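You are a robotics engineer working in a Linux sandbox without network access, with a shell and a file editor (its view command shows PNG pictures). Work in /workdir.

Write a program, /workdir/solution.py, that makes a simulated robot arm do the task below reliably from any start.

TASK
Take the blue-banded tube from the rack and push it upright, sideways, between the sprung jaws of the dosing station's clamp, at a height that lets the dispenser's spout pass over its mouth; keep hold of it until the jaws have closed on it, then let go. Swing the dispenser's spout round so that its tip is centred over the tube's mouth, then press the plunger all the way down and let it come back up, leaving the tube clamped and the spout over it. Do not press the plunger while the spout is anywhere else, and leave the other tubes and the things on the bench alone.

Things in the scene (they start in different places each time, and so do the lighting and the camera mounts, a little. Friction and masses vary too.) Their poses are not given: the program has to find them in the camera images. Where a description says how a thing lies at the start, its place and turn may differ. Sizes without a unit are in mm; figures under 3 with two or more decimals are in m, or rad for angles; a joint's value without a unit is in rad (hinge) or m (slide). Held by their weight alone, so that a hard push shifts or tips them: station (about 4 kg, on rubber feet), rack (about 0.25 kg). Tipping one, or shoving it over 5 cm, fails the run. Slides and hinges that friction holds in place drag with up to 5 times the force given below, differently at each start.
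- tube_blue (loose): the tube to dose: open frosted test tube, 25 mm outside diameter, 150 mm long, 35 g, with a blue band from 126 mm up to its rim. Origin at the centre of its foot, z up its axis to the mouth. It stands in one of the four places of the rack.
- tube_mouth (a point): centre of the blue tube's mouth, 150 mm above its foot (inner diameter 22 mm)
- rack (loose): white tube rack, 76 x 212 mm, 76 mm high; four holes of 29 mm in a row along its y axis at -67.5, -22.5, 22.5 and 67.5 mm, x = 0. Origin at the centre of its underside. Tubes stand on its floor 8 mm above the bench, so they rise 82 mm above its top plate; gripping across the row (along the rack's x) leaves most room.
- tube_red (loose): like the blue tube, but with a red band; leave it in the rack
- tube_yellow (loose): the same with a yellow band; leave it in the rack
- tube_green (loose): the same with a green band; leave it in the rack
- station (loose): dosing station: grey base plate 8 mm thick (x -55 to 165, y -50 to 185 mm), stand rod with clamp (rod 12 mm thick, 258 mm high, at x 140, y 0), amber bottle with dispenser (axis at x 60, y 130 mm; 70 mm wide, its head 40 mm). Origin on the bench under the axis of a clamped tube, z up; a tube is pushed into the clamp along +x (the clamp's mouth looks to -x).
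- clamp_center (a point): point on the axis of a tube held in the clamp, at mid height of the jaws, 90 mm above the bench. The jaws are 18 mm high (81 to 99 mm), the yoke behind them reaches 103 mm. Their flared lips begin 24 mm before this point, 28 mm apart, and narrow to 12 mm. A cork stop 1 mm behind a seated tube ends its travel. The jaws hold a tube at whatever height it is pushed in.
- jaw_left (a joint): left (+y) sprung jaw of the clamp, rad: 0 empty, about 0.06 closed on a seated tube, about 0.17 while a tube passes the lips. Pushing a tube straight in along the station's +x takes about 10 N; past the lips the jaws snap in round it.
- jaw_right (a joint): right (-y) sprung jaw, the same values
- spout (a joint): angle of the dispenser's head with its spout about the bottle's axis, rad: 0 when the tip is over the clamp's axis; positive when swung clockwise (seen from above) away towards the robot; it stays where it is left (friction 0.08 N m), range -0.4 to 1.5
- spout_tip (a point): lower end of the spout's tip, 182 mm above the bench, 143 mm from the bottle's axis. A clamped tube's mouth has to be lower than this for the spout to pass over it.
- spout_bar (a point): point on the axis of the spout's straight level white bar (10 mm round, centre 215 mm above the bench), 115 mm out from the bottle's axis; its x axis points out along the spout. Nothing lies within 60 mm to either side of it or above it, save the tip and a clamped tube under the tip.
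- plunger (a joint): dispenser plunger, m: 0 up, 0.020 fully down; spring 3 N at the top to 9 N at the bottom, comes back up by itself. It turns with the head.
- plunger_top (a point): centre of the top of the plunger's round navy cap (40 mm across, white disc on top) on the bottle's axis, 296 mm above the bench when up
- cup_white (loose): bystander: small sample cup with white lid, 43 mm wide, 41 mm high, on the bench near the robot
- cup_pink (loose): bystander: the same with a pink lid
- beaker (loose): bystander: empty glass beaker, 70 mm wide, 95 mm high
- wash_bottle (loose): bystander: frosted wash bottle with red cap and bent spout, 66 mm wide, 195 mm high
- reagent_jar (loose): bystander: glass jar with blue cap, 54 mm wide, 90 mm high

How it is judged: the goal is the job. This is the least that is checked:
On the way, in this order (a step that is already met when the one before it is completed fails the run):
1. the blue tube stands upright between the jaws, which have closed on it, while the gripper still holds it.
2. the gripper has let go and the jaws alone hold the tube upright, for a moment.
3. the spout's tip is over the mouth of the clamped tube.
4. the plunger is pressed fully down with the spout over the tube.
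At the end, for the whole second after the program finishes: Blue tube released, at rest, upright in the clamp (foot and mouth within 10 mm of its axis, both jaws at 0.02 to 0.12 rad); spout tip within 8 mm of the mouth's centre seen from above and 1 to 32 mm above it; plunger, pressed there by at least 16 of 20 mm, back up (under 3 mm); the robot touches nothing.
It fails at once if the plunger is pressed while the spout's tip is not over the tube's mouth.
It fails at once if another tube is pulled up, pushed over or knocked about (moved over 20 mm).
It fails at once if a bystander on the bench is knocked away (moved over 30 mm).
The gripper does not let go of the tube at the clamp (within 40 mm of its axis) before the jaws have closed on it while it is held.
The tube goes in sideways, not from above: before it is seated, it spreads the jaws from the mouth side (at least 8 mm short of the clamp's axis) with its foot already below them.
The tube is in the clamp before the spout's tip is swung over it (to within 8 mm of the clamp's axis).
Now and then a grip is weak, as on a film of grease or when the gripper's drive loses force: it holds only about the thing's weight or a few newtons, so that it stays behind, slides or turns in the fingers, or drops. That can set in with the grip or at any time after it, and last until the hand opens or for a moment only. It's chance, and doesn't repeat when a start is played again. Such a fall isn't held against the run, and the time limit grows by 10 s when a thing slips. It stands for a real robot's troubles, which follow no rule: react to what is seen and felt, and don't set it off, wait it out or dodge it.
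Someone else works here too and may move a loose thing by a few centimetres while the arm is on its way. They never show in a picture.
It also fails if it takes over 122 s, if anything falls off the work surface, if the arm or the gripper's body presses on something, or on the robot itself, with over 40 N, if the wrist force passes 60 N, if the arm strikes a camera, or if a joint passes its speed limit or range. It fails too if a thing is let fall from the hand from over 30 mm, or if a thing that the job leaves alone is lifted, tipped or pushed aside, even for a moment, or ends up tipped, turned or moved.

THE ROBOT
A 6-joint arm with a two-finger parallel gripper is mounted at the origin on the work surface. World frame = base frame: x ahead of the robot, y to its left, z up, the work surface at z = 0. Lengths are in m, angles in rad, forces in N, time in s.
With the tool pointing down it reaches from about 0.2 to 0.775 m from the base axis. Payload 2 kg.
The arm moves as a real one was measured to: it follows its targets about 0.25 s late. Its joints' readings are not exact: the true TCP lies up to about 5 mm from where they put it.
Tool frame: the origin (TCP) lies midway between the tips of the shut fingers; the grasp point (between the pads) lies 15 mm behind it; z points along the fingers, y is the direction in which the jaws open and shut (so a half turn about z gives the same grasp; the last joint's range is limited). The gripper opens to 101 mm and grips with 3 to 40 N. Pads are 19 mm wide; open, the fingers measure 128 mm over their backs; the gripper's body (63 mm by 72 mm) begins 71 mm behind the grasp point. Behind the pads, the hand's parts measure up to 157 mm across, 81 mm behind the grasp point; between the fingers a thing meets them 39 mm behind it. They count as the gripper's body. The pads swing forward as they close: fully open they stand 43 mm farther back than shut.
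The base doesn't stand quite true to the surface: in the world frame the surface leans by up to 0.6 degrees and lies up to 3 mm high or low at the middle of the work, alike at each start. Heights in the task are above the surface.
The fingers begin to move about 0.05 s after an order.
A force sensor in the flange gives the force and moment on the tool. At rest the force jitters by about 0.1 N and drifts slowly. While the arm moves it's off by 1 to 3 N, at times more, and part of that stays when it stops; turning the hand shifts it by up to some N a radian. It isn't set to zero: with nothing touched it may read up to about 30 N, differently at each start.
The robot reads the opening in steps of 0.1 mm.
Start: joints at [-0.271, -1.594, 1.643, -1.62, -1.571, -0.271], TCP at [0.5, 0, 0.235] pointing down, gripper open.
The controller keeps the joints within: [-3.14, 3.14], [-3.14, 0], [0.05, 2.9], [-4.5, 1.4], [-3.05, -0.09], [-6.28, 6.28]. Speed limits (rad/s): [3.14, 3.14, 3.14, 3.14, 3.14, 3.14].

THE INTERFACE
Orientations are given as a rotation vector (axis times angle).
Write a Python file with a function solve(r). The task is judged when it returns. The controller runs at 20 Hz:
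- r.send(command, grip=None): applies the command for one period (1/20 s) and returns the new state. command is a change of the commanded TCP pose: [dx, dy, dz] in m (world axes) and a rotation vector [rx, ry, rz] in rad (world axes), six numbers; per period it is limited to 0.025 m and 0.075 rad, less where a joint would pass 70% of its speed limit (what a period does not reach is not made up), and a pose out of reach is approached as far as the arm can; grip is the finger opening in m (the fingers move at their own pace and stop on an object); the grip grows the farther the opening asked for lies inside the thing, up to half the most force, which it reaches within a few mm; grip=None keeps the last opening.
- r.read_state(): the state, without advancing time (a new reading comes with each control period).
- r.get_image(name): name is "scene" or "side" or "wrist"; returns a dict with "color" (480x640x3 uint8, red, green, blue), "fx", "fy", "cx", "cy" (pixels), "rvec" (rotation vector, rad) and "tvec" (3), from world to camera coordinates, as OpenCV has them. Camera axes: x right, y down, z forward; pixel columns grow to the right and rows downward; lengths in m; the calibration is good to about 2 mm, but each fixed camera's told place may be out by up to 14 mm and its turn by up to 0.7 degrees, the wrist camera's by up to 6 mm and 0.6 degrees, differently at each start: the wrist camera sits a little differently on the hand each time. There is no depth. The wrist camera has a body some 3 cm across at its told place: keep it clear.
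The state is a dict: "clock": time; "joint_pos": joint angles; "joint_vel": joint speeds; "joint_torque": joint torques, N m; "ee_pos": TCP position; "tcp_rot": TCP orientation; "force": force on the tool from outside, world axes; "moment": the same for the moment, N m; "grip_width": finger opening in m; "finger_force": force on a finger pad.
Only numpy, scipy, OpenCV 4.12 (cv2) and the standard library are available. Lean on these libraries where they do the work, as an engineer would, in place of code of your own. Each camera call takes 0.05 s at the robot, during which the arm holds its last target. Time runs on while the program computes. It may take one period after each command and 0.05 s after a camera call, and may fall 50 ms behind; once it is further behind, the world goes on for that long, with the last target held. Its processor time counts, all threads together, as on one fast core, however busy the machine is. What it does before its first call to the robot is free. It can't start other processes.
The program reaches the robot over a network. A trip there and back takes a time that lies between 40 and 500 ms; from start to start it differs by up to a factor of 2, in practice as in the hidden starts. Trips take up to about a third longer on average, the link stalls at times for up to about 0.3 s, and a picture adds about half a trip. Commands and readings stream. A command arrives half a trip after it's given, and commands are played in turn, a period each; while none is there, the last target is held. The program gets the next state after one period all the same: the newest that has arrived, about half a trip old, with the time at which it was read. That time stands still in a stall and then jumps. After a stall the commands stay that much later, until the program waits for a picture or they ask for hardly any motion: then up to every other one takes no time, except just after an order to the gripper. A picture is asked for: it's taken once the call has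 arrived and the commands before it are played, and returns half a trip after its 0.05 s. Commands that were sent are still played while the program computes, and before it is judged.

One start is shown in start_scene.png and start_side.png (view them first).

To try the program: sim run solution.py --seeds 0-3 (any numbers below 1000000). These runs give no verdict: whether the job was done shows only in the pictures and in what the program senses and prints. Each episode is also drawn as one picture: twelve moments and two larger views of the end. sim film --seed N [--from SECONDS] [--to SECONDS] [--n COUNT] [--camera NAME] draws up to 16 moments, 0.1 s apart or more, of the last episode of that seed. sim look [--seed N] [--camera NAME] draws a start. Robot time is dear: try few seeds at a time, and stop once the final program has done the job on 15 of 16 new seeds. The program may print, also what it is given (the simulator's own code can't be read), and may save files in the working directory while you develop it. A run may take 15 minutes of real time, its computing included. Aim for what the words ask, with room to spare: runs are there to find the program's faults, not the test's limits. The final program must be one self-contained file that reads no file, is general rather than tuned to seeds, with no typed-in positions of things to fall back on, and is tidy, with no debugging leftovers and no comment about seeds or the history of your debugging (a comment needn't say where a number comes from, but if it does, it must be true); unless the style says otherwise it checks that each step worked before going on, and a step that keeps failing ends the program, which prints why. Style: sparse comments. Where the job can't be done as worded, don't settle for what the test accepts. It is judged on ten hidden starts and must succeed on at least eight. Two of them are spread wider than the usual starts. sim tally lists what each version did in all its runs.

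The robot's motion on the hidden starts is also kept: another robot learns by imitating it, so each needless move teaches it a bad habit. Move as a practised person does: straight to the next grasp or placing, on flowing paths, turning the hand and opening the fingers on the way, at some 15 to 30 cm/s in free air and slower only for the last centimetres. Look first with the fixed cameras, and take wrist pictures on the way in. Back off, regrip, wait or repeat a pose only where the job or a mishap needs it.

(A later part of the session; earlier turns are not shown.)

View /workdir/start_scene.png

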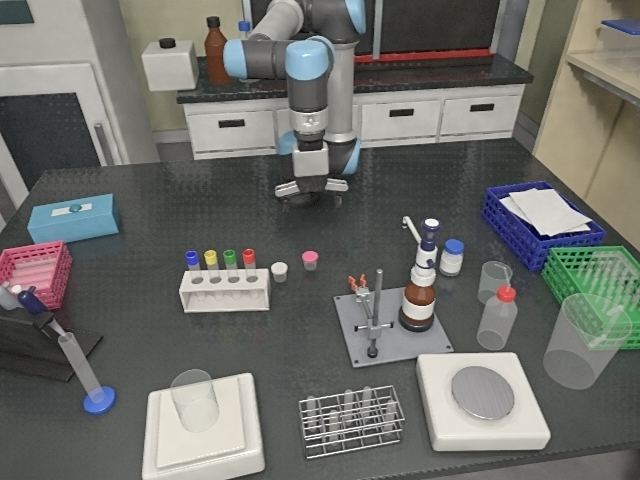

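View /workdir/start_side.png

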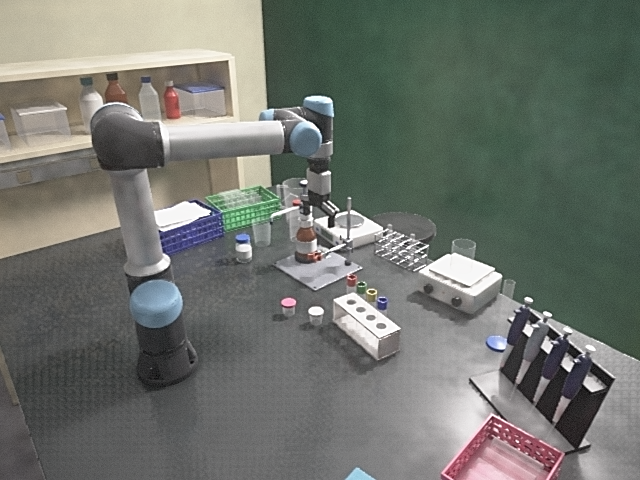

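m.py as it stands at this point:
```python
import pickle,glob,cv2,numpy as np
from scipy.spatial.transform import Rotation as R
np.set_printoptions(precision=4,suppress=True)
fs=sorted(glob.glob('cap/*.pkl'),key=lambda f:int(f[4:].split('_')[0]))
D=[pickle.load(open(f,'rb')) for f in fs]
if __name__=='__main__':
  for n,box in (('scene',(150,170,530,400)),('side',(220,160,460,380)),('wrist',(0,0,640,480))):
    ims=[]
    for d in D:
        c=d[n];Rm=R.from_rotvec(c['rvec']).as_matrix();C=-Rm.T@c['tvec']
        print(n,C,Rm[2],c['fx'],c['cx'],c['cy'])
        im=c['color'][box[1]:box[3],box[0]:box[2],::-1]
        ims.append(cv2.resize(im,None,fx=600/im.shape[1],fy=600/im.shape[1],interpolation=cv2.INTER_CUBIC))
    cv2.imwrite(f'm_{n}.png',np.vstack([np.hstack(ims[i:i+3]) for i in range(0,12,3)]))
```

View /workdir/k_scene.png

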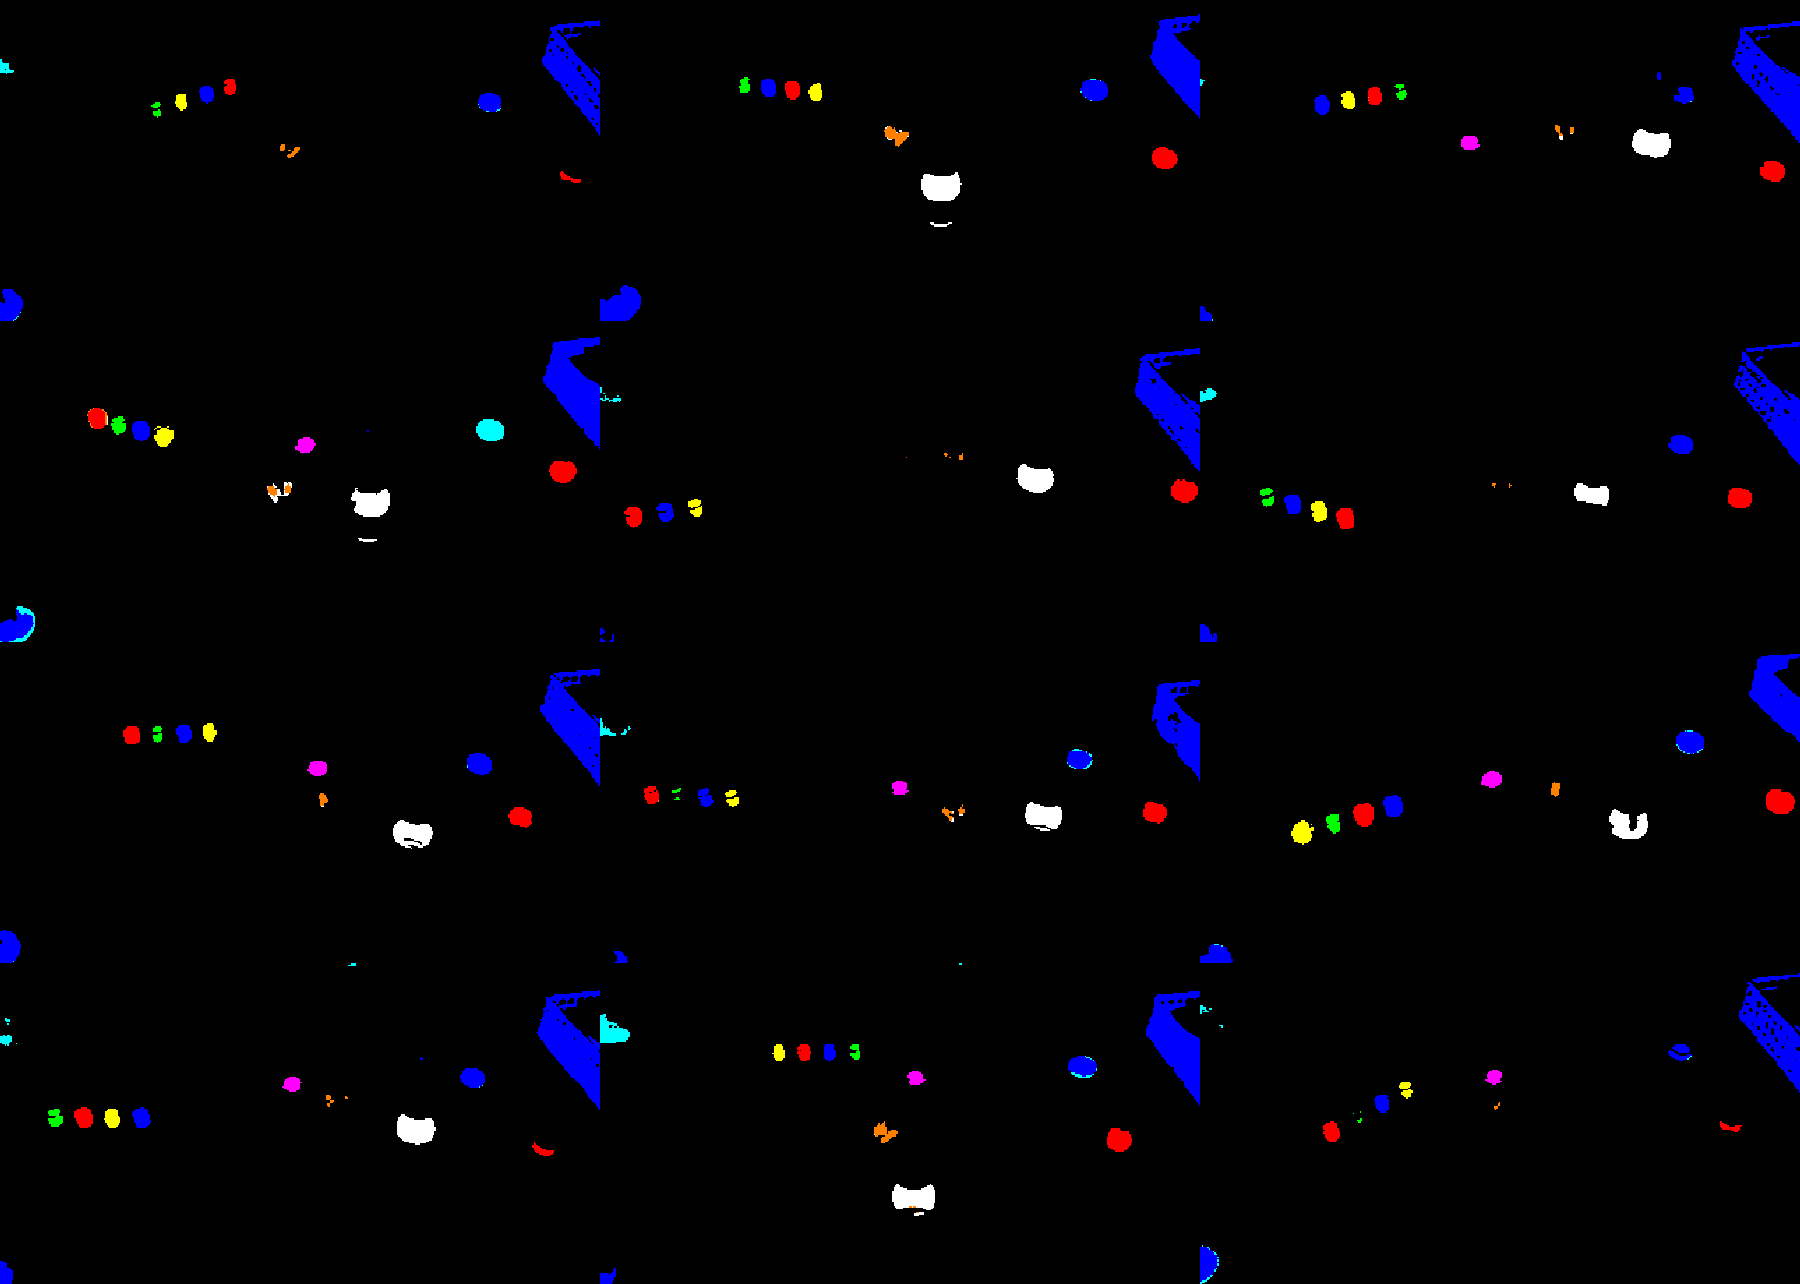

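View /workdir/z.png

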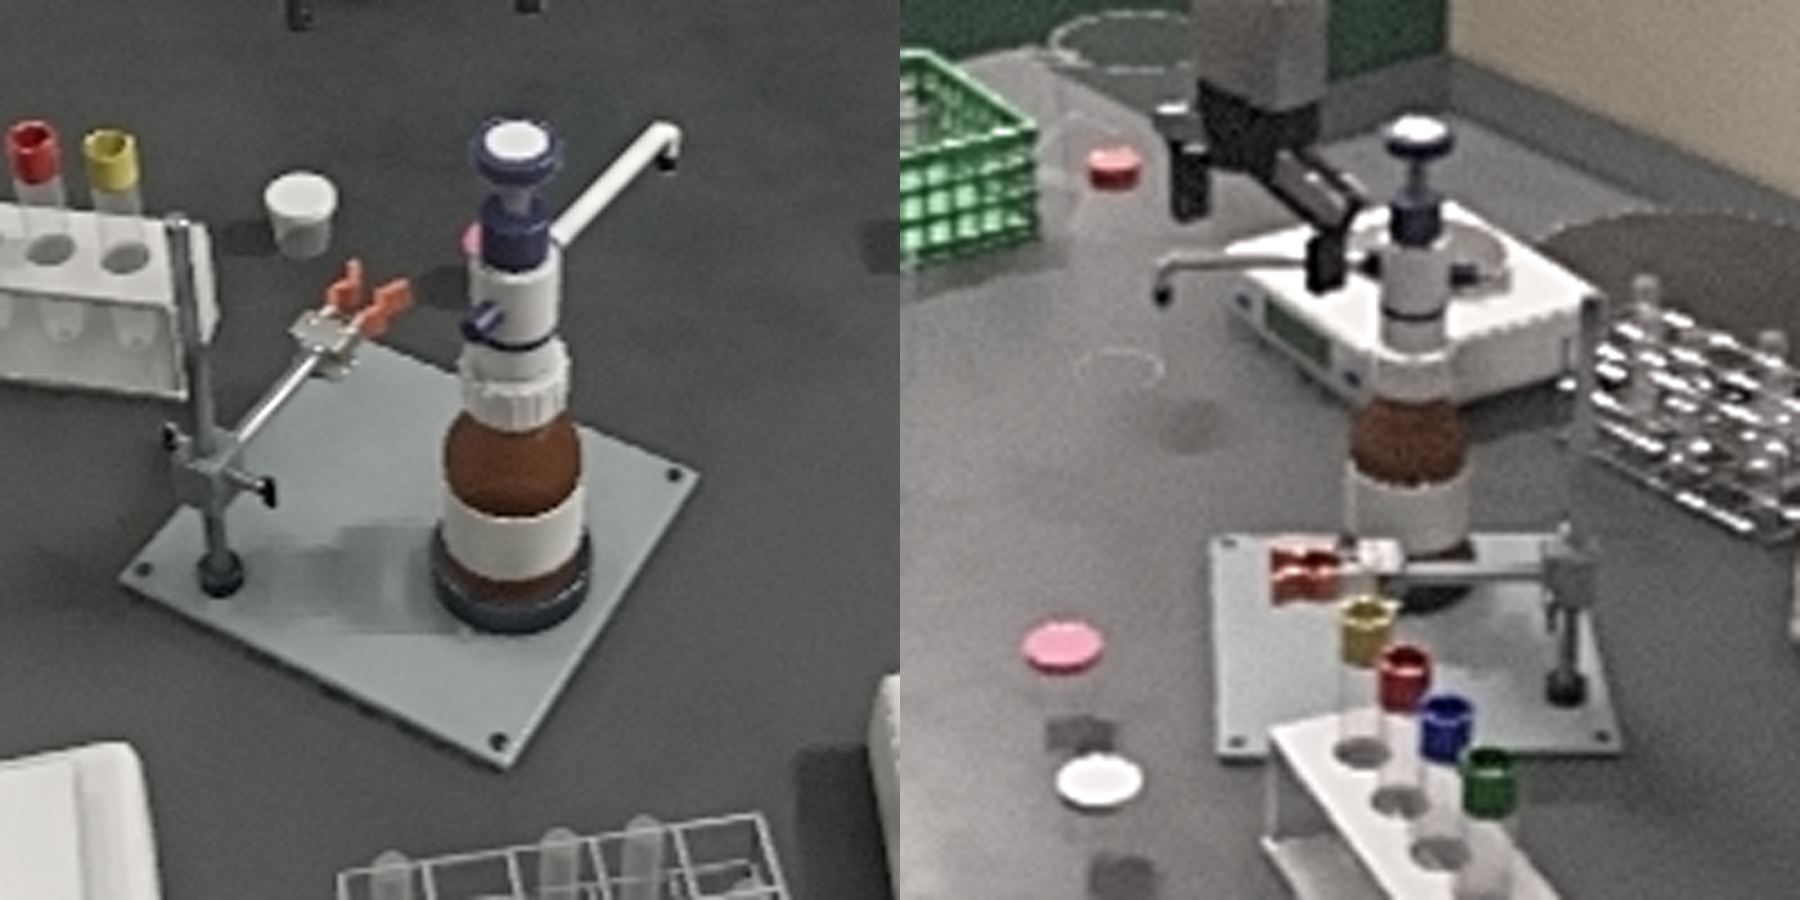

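```bash
cd /workdir; cat > base.py <<'E'
import itertools

import cv2
import numpy as np
from scipy.ndimage import map_coordinates
from scipy.optimize import least_squares
from scipy.spatial.transform import Rotation as Rot

cv2.setNumThreads(1)
HUES = {"blue": (238, 22), "yellow": (50, 16), "green": (122, 32), "red": (358, 12),
        "orange": (11, 13), "amber": (19, 14)}
UP = np.array([0.0, 0.0, 1.0])
BOTTLE = np.array([0.060, 0.130])
PLATE = np.array([[-0.055, -0.05], [0.165, -0.05], [0.165, 0.185], [-0.055, 0.185]])

def wrap(a):
    return (a + np.pi) % (2 * np.pi) - np.pi

def heading(a):
    return np.array([np.cos(a), np.sin(a), 0.0])

def place(pose, pts):
    c, s = np.cos(pose[2]), np.sin(pose[2])
    return np.asarray(pts) @ np.array([[c, s, 0], [-s, c, 0], [0, 0, 1]]) + [pose[0], pose[1], 0]

class View:
    def __init__(self, shot):
        self.rgb = cv2.GaussianBlur(shot["color"].astype(np.float32), (0, 0), 0.8)
        self.grey = cv2.cvtColor(self.rgb, cv2.COLOR_RGB2GRAY)
        self.hue, self.sat, val = cv2.split(cv2.cvtColor(self.rgb, cv2.COLOR_RGB2HSV))
        self.chroma = self.sat * val
        self.f = np.array([shot["fx"], shot["fy"]])
        self.c = np.array([shot["cx"], shot["cy"]])
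        self.R = Rot.from_rotvec(shot["rvec"]).as_matrix()
        self.pos = -self.R.T @ shot["tvec"]

    def project(self, pts):
        q = (np.asarray(pts) - self.pos) @ self.R.T
        return q[..., :2] / np.maximum(q[..., 2:], 1e-3) * self.f + self.c

    def ray(self, uv):
        q = (np.asarray(uv) - self.c) / self.f
        return np.concatenate([q, np.ones_like(q[..., :1])], -1) @ self.R

    def on_level(self, uv, z):
        d = self.ray(uv)
        return self.pos + d * (z - self.pos[2]) / d[..., 2:]

    def tint(self, colour):
        hue, width = HUES[colour]
        off = np.abs(np.abs(self.hue - hue) - 180)
        return self.chroma * ((off > 180 - width) & (self.sat > 0.16))

    def blobs(self, colour, z, smallest, largest):
        tint = self.tint(colour)
        mask = cv2.morphologyEx((tint > 10).astype(np.uint8), cv2.MORPH_CLOSE, np.ones((3, 3), np.uint8))
        _, _, stats, centres = cv2.connectedComponentsWithStats(mask)
        pts = self.on_level(centres[1:], z)
        size = np.sqrt(stats[1:, cv2.CC_STAT_AREA]) * ((pts - self.pos) @ self.R[2]) / self.f[0]
        keep = (size > smallest) & (size < largest) & (np.hypot(pts[:, 0], pts[:, 1]) < 0.95) & (pts[:, 0] > 0.1)
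        return pts[keep]

def find_row(view):
    others = [view.blobs(c, 0.146, 0.008, 0.045) for c in ("red", "yellow", "green")]
    best = None
    for blue in view.blobs("blue", 0.146, 0.012, 0.045):
        near = [[p for p in o if np.linalg.norm(p - blue) < 0.16] + [None] for o in others]
        for combo in itertools.product(*near):
            pts = np.array([blue] + [p for p in combo if p is not None])[:, :2]
            if len(pts) < 3:
                continue
            along = np.linalg.svd(pts - pts.mean(0))[2][0]
            along *= np.sign(along[1])
            slots = np.round((pts - pts[0]) @ along / 0.045)
            if len(set(slots)) < len(pts) or np.ptp(slots) > 3:
                continue
            base = pts - 0.045 * slots[:, None] * along
            cost = np.linalg.norm(base - base.mean(0), axis=1).max() + 0.006 * (4 - len(pts))
            if cost < 0.016 and (best is None or cost < best[0]):
                best = cost, base.mean(0), np.arctan2(-along[0], along[1]), slots
    return best

def segment(a, b, n):
    a, b = np.asarray(a, float), np.asarray(b, float)
    return a + np.linspace(0.06, 0.94, n)[:, None] * (b - a), np.tile((b - a) / np.linalg.norm(b - a), (n, 1))

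def outline(corners, z, n):
    c = np.c_[corners, np.full(len(corners), z)]
    return [np.vstack(x) for x in zip(*(segment(c[i - 1], c[i], n) for i in range(len(c))))]

def pick(img, uv):
    return cv2.remap(img, uv.reshape(-1, uv.shape[-2], 2).astype(np.float32), None, cv2.INTER_LINEAR).reshape(uv.shape[:-1])

def place_many(poses, pts):
    c, s = np.cos(poses[:, 2:3]), np.sin(poses[:, 2:3])
    return np.stack([poses[:, :1] + c * pts[:, 0] - s * pts[:, 1], poses[:, 1:2] + s * pts[:, 0] + c * pts[:, 1],
                     np.broadcast_to(pts[:, 2], (len(poses), len(pts)))], -1)

def find_station(view):
    pts, tan = outline(PLATE, 0.008, 10)
    inward = np.cross(UP, tan)
    jaws = np.array([[x, y, 0.095] for x in (-0.02, -0.005, 0.008) for y in (-0.012, 0.012)])
    orange = cv2.dilate(np.minimum(view.tint("orange") / 30, 1), np.ones((3, 3)))
    logg = np.log(view.grey + 8)
    best = None
    for b in view.blobs("amber", 0.118, 0.03, 0.09):
        g = np.arange(-0.018, 0.019, 0.006)
        poses = np.array(np.meshgrid(g + b[0], g + b[1], np.radians(np.arange(-90, 91, 3)))).reshape(3, -1).T
        poses[:, :2] = place_many(poses, np.array([[*-BOTTLE, 0]]))[:, 0, :2]
        step = pick(logg, view.project(place_many(poses, pts + 0.005 * inward))) - pick(logg, view.project(place_many(poses, pts - 0.005 * inward)))
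        score = np.clip(step / 0.2, -0.5, 1).mean(1) + 0.6 * pick(orange, view.project(place_many(poses, jaws))).mean(1)
        i = score.argmax()
        if best is None or score[i] > best[0]:
            best = score[i], poses[i]
    return best
E
cat > t2.py <<'E'
from m import *
from base import *
import time
for d in D:
  for n in ('scene','side'):
    t=time.time();v=View(d[n]);a=find_row(v);t1=time.time();b=find_station(v)
    print(n[:4],a and (round(a[0],4),a[1],round(np.degrees(a[2])),a[3]),b and (round(b[0],2),b[1][:2],round(np.degrees(b[1][2])),round(np.linalg.norm(place(b[1],[*BOTTLE,0])),3)),round(t1-t,3),round(time.time()-t1,3))
E
python3 t2.py | sed 's/np.float..//g;s/array//g'
```

```text
scen ((0.003), ([ 0.4055, -0.1656]), 23, ([ 0.,  1., -1., -2.])) ((1.25), ([ 0.5228, -0.0276]), -45, (0.657)) 0.038 0.057
side ((0.0086), ([ 0.4271, -0.1695]), 22, ([ 0., -1., -2.])) ((1.09), ([ 0.519 , -0.0486]), -42, (0.651)) 0.011 0.028
scen ((0.0006), ([ 0.4096, -0.2427]), -15, ([ 0.,  1.,  2., -1.])) ((1.17), ([ 0.5187, -0.0267]), -36, (0.645)) 0.01 0.028
side ((0.0063), ([ 0.4363, -0.2259]), -17, ([ 0.,  1.,  2., -1.])) ((1.34), ([ 0.5369, -0.0137]), -36, (0.664)) 0.009 0.048
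scen ((0.0013), ([ 0.4406, -0.295 ]), 8, ([0., 2., 1., 3.])) ((0.9), ([0.5044, 0.1279]), 0, (0.621)) 0.009 0.016
side ((0.0025), ([ 0.4287, -0.308 ]), 11, ([0., 2., 1., 3.])) ((1.01), ([0.4851, 0.0867]), 6, (0.576)) 0.009 0.027
scen ((0.0016), ([ 0.4727, -0.2896]), -28, ([ 0., -2.,  1., -1.])) ((1.43), ([ 0.6043, -0.0546]), 9, (0.649)) 0.009 0.029
side ((0.0019), ([ 0.4797, -0.288 ]), -28, ([ 0., -2.,  1., -1.])) ((0.91), ([ 0.6008, -0.0771]), 15, (0.628)) 0.009 0.017
scen ((0.0026), ([ 0.5996, -0.3672]), 3, ([ 0., -1.,  1.,  2.])) ((1.27), ([0.4828, 0.1091]), -3, (0.598)) 0.008 0.015
side ((0.0019), ([ 0.6118, -0.3612]), 3, ([ 0., -1.,  1.,  2.])) ((1.34), ([0.4856, 0.095 ]), -3, (0.595)) 0.008 0.04
scen ((0.0012), ([ 0.6158, -0.3267]), -25, ([ 0.,  2.,  1., -1.])) ((0.99), ([0.5714, 0.0053]), 9, (0.627)) 0.008 0.014
side ((0.006), ([ 0.6438, -0.2981]), -26, ([ 0.,  2.,  1., -1.])) ((1.25), ([0.59  , 0.0192]), 12, (0.642)) 0.008 0.026
scen ((0.0015), ([ 0.4094, -0.2179]), -1, ([ 0., -2.,  1., -1.])) ((1.17), ([0.561 , 0.0375]), -12, (0.664)) 0.007 0.015
side ((0.0022), ([ 0.4327, -0.1888]), 0, ([ 0., -2.,  1., -1.])) ((1.37), ([0.5689, 0.0566]), -9, (0.672)) 0.008 0.026
scen ((0.0009), ([ 0.5534, -0.342 ]), -12, ([ 0., -2.,  1., -1.])) ((1.18), ([0.5886, 0.0628]), 12, (0.652)) 0.01 0.025
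side ((0.0014), ([ 0.542, -0.354]), -10, ([ 0., -2.,  1., -1.])) ((1.33), ([0.5538, 0.0346]), 15, (0.604)) 0.009 0.026
scen ((0.0012), ([ 0.5833, -0.1884]), 15, ([ 0., -1., -3., -2.])) ((1.1), ([0.5427, 0.0604]), -15, (0.657)) 0.007 0.014
side ((0.0062), ([ 0.6013, -0.1756]), 14, ([ 0., -1., -3., -2.])) ((1.45), ([0.5464, 0.0613]), -12, (0.656)) 0.008 0.029
scen ((0.0006), ([ 0.5565, -0.2497]), -6, ([ 0., -2., -1., -3.])) ((1.24), ([0.5041, 0.0731]), -9, (0.615)) 0.008 0.014
side ((0.0022), ([ 0.5546, -0.2413]), -6, ([ 0., -2., -1., -3.])) ((1.46), ([0.4887, 0.0703]), -9, (0.599)) 0.008 0.029
scen ((0.0015), ([ 0.398 , -0.1353]), -4, ([ 0., -1., -2.,  1.])) ((1.07), ([ 0.5656, -0.0451]), -51, (0.704)) 0.007 0.027
side ((0.0043), ([ 0.4281, -0.0986]), -4, ([ 0., -1., -2.,  1.])) ((1.28), ([ 0.5805, -0.0262]), -45, (0.715)) 0.008 0.027
scen ((0.0019), ([ 0.5691, -0.1815]), 37, ([ 0., -2.,  1., -1.])) ((1.21), ([ 0.5568, -0.0073]), -6, (0.641)) 0.008 0.014
side ((0.0015), ([ 0.5795, -0.1633]), 34, ([ 0., -2.,  1., -1.])) ((1.08), ([0.5496, 0.0014]), -6, (0.635)) 0.009 0.038
```

```bash
cd /workdir; mkdir -p ex; cat base.py > ex1.py; cat >> ex1.py <<'E'
import pickle,os
def down(yaw):
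    return Rot.from_euler("z", yaw) * Rot.from_rotvec([np.pi, 0, 0])
def solve(r):
    log=[];pics=[]
    def shot(n):
        p=r.get_image(n);p['name']=n;p['s']=r.read_state();pics.append(p);return View(p)
    s=r.read_state();cur=[np.array(s['ee_pos']),Rot.from_rotvec(s['tcp_rot'])]
    def go(p,yaw,T,grip=None,hold=0):
        p0,R0=cur;dr=(down(yaw)*R0.inv()).as_rotvec();n=int(T*20);u=np.linspace(0,1,n+1);u=np.diff(u*u*(3-2*u))
        for k in list(u)+[0]*hold:
            st=r.send(np.r_[(p-p0)*k,dr*k],grip);log.append(st)
        cur[:]=np.array(p),down(yaw)
    v=shot('scene');shot('side');shot('wrist')
    _,b,ry,_=find_row(v);_,st=find_station(v)
    go(np.r_[b,0.235],ry-np.pi/2,1.6,0.05);shot('wrist')
    go(np.r_[b,0.235],ry-np.pi/2,0.5,0.05);shot('wrist')
    go(np.r_[b,0.19],ry-np.pi/2,0.5,0.025,10);shot('wrist')
    go(np.r_[b,0.26],ry-np.pi/2,0.5,0.05)
    go(place(st,[-0.05,0,0.22]),st[2]-np.pi/2,1.6,0.025,8);shot('wrist')
    go(place(st,[-0.05,0,0.13]),st[2]-np.pi/2,0.8,0.025,8);shot('wrist')
    go(place(st,[-0.0,0,0.27]),st[2]-np.pi/2,1,0.04,8);shot('wrist')
    go(place(st,[-0.04,0.09,0.27]),st[2]-np.radians(160),1.2,0.04,8);shot('wrist')
    go(place(st,[0.012,0.026,0.27]),st[2]-np.radians(115),1.2,0.0,12);shot('wrist')
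    pickle.dump((pics,log,st,b),open('/workdir/ex/%.3f.pkl'%b[0],'wb'))
E
sim run ex1.py --seeds 0-1; ls ex; cat > t3.py <<'E'
import pickle,glob,cv2,numpy as np
for i,f in enumerate(sorted(glob.glob('ex/*.pkl'))):
    pics,log,st,b=pickle.load(open(f,'rb'))
    ims=[p['color'][...,::-1] for p in pics if p['name']=='wrist']
    cv2.imwrite(f'e{i}.png',np.vstack([np.hstack(ims[i:i+3]) for i in range(0,9,3)]))
E
python3 t3.py
```

View /workdir/e0.png

View /workdir/e1.png

```text
seed 0: ran (19.18 s)
  peaks (forces smoothed over 0.04 s; joint_speed as a share of its limit): {'wrist_N': 0.66, 'joint_speed': 0.52}
seed 1: ran (18.52 s)
  peaks (forces smoothed over 0.04 s; joint_speed as a share of its limit): {'wrist_N': 0.82, 'joint_speed': 0.52}
seed 0 drawn, picture: /workdir/pics/film_14_0.png
seed 1 drawn, picture: /workdir/pics/film_14_1.png
2 run
0.405.pkl
0.441.pkl
```

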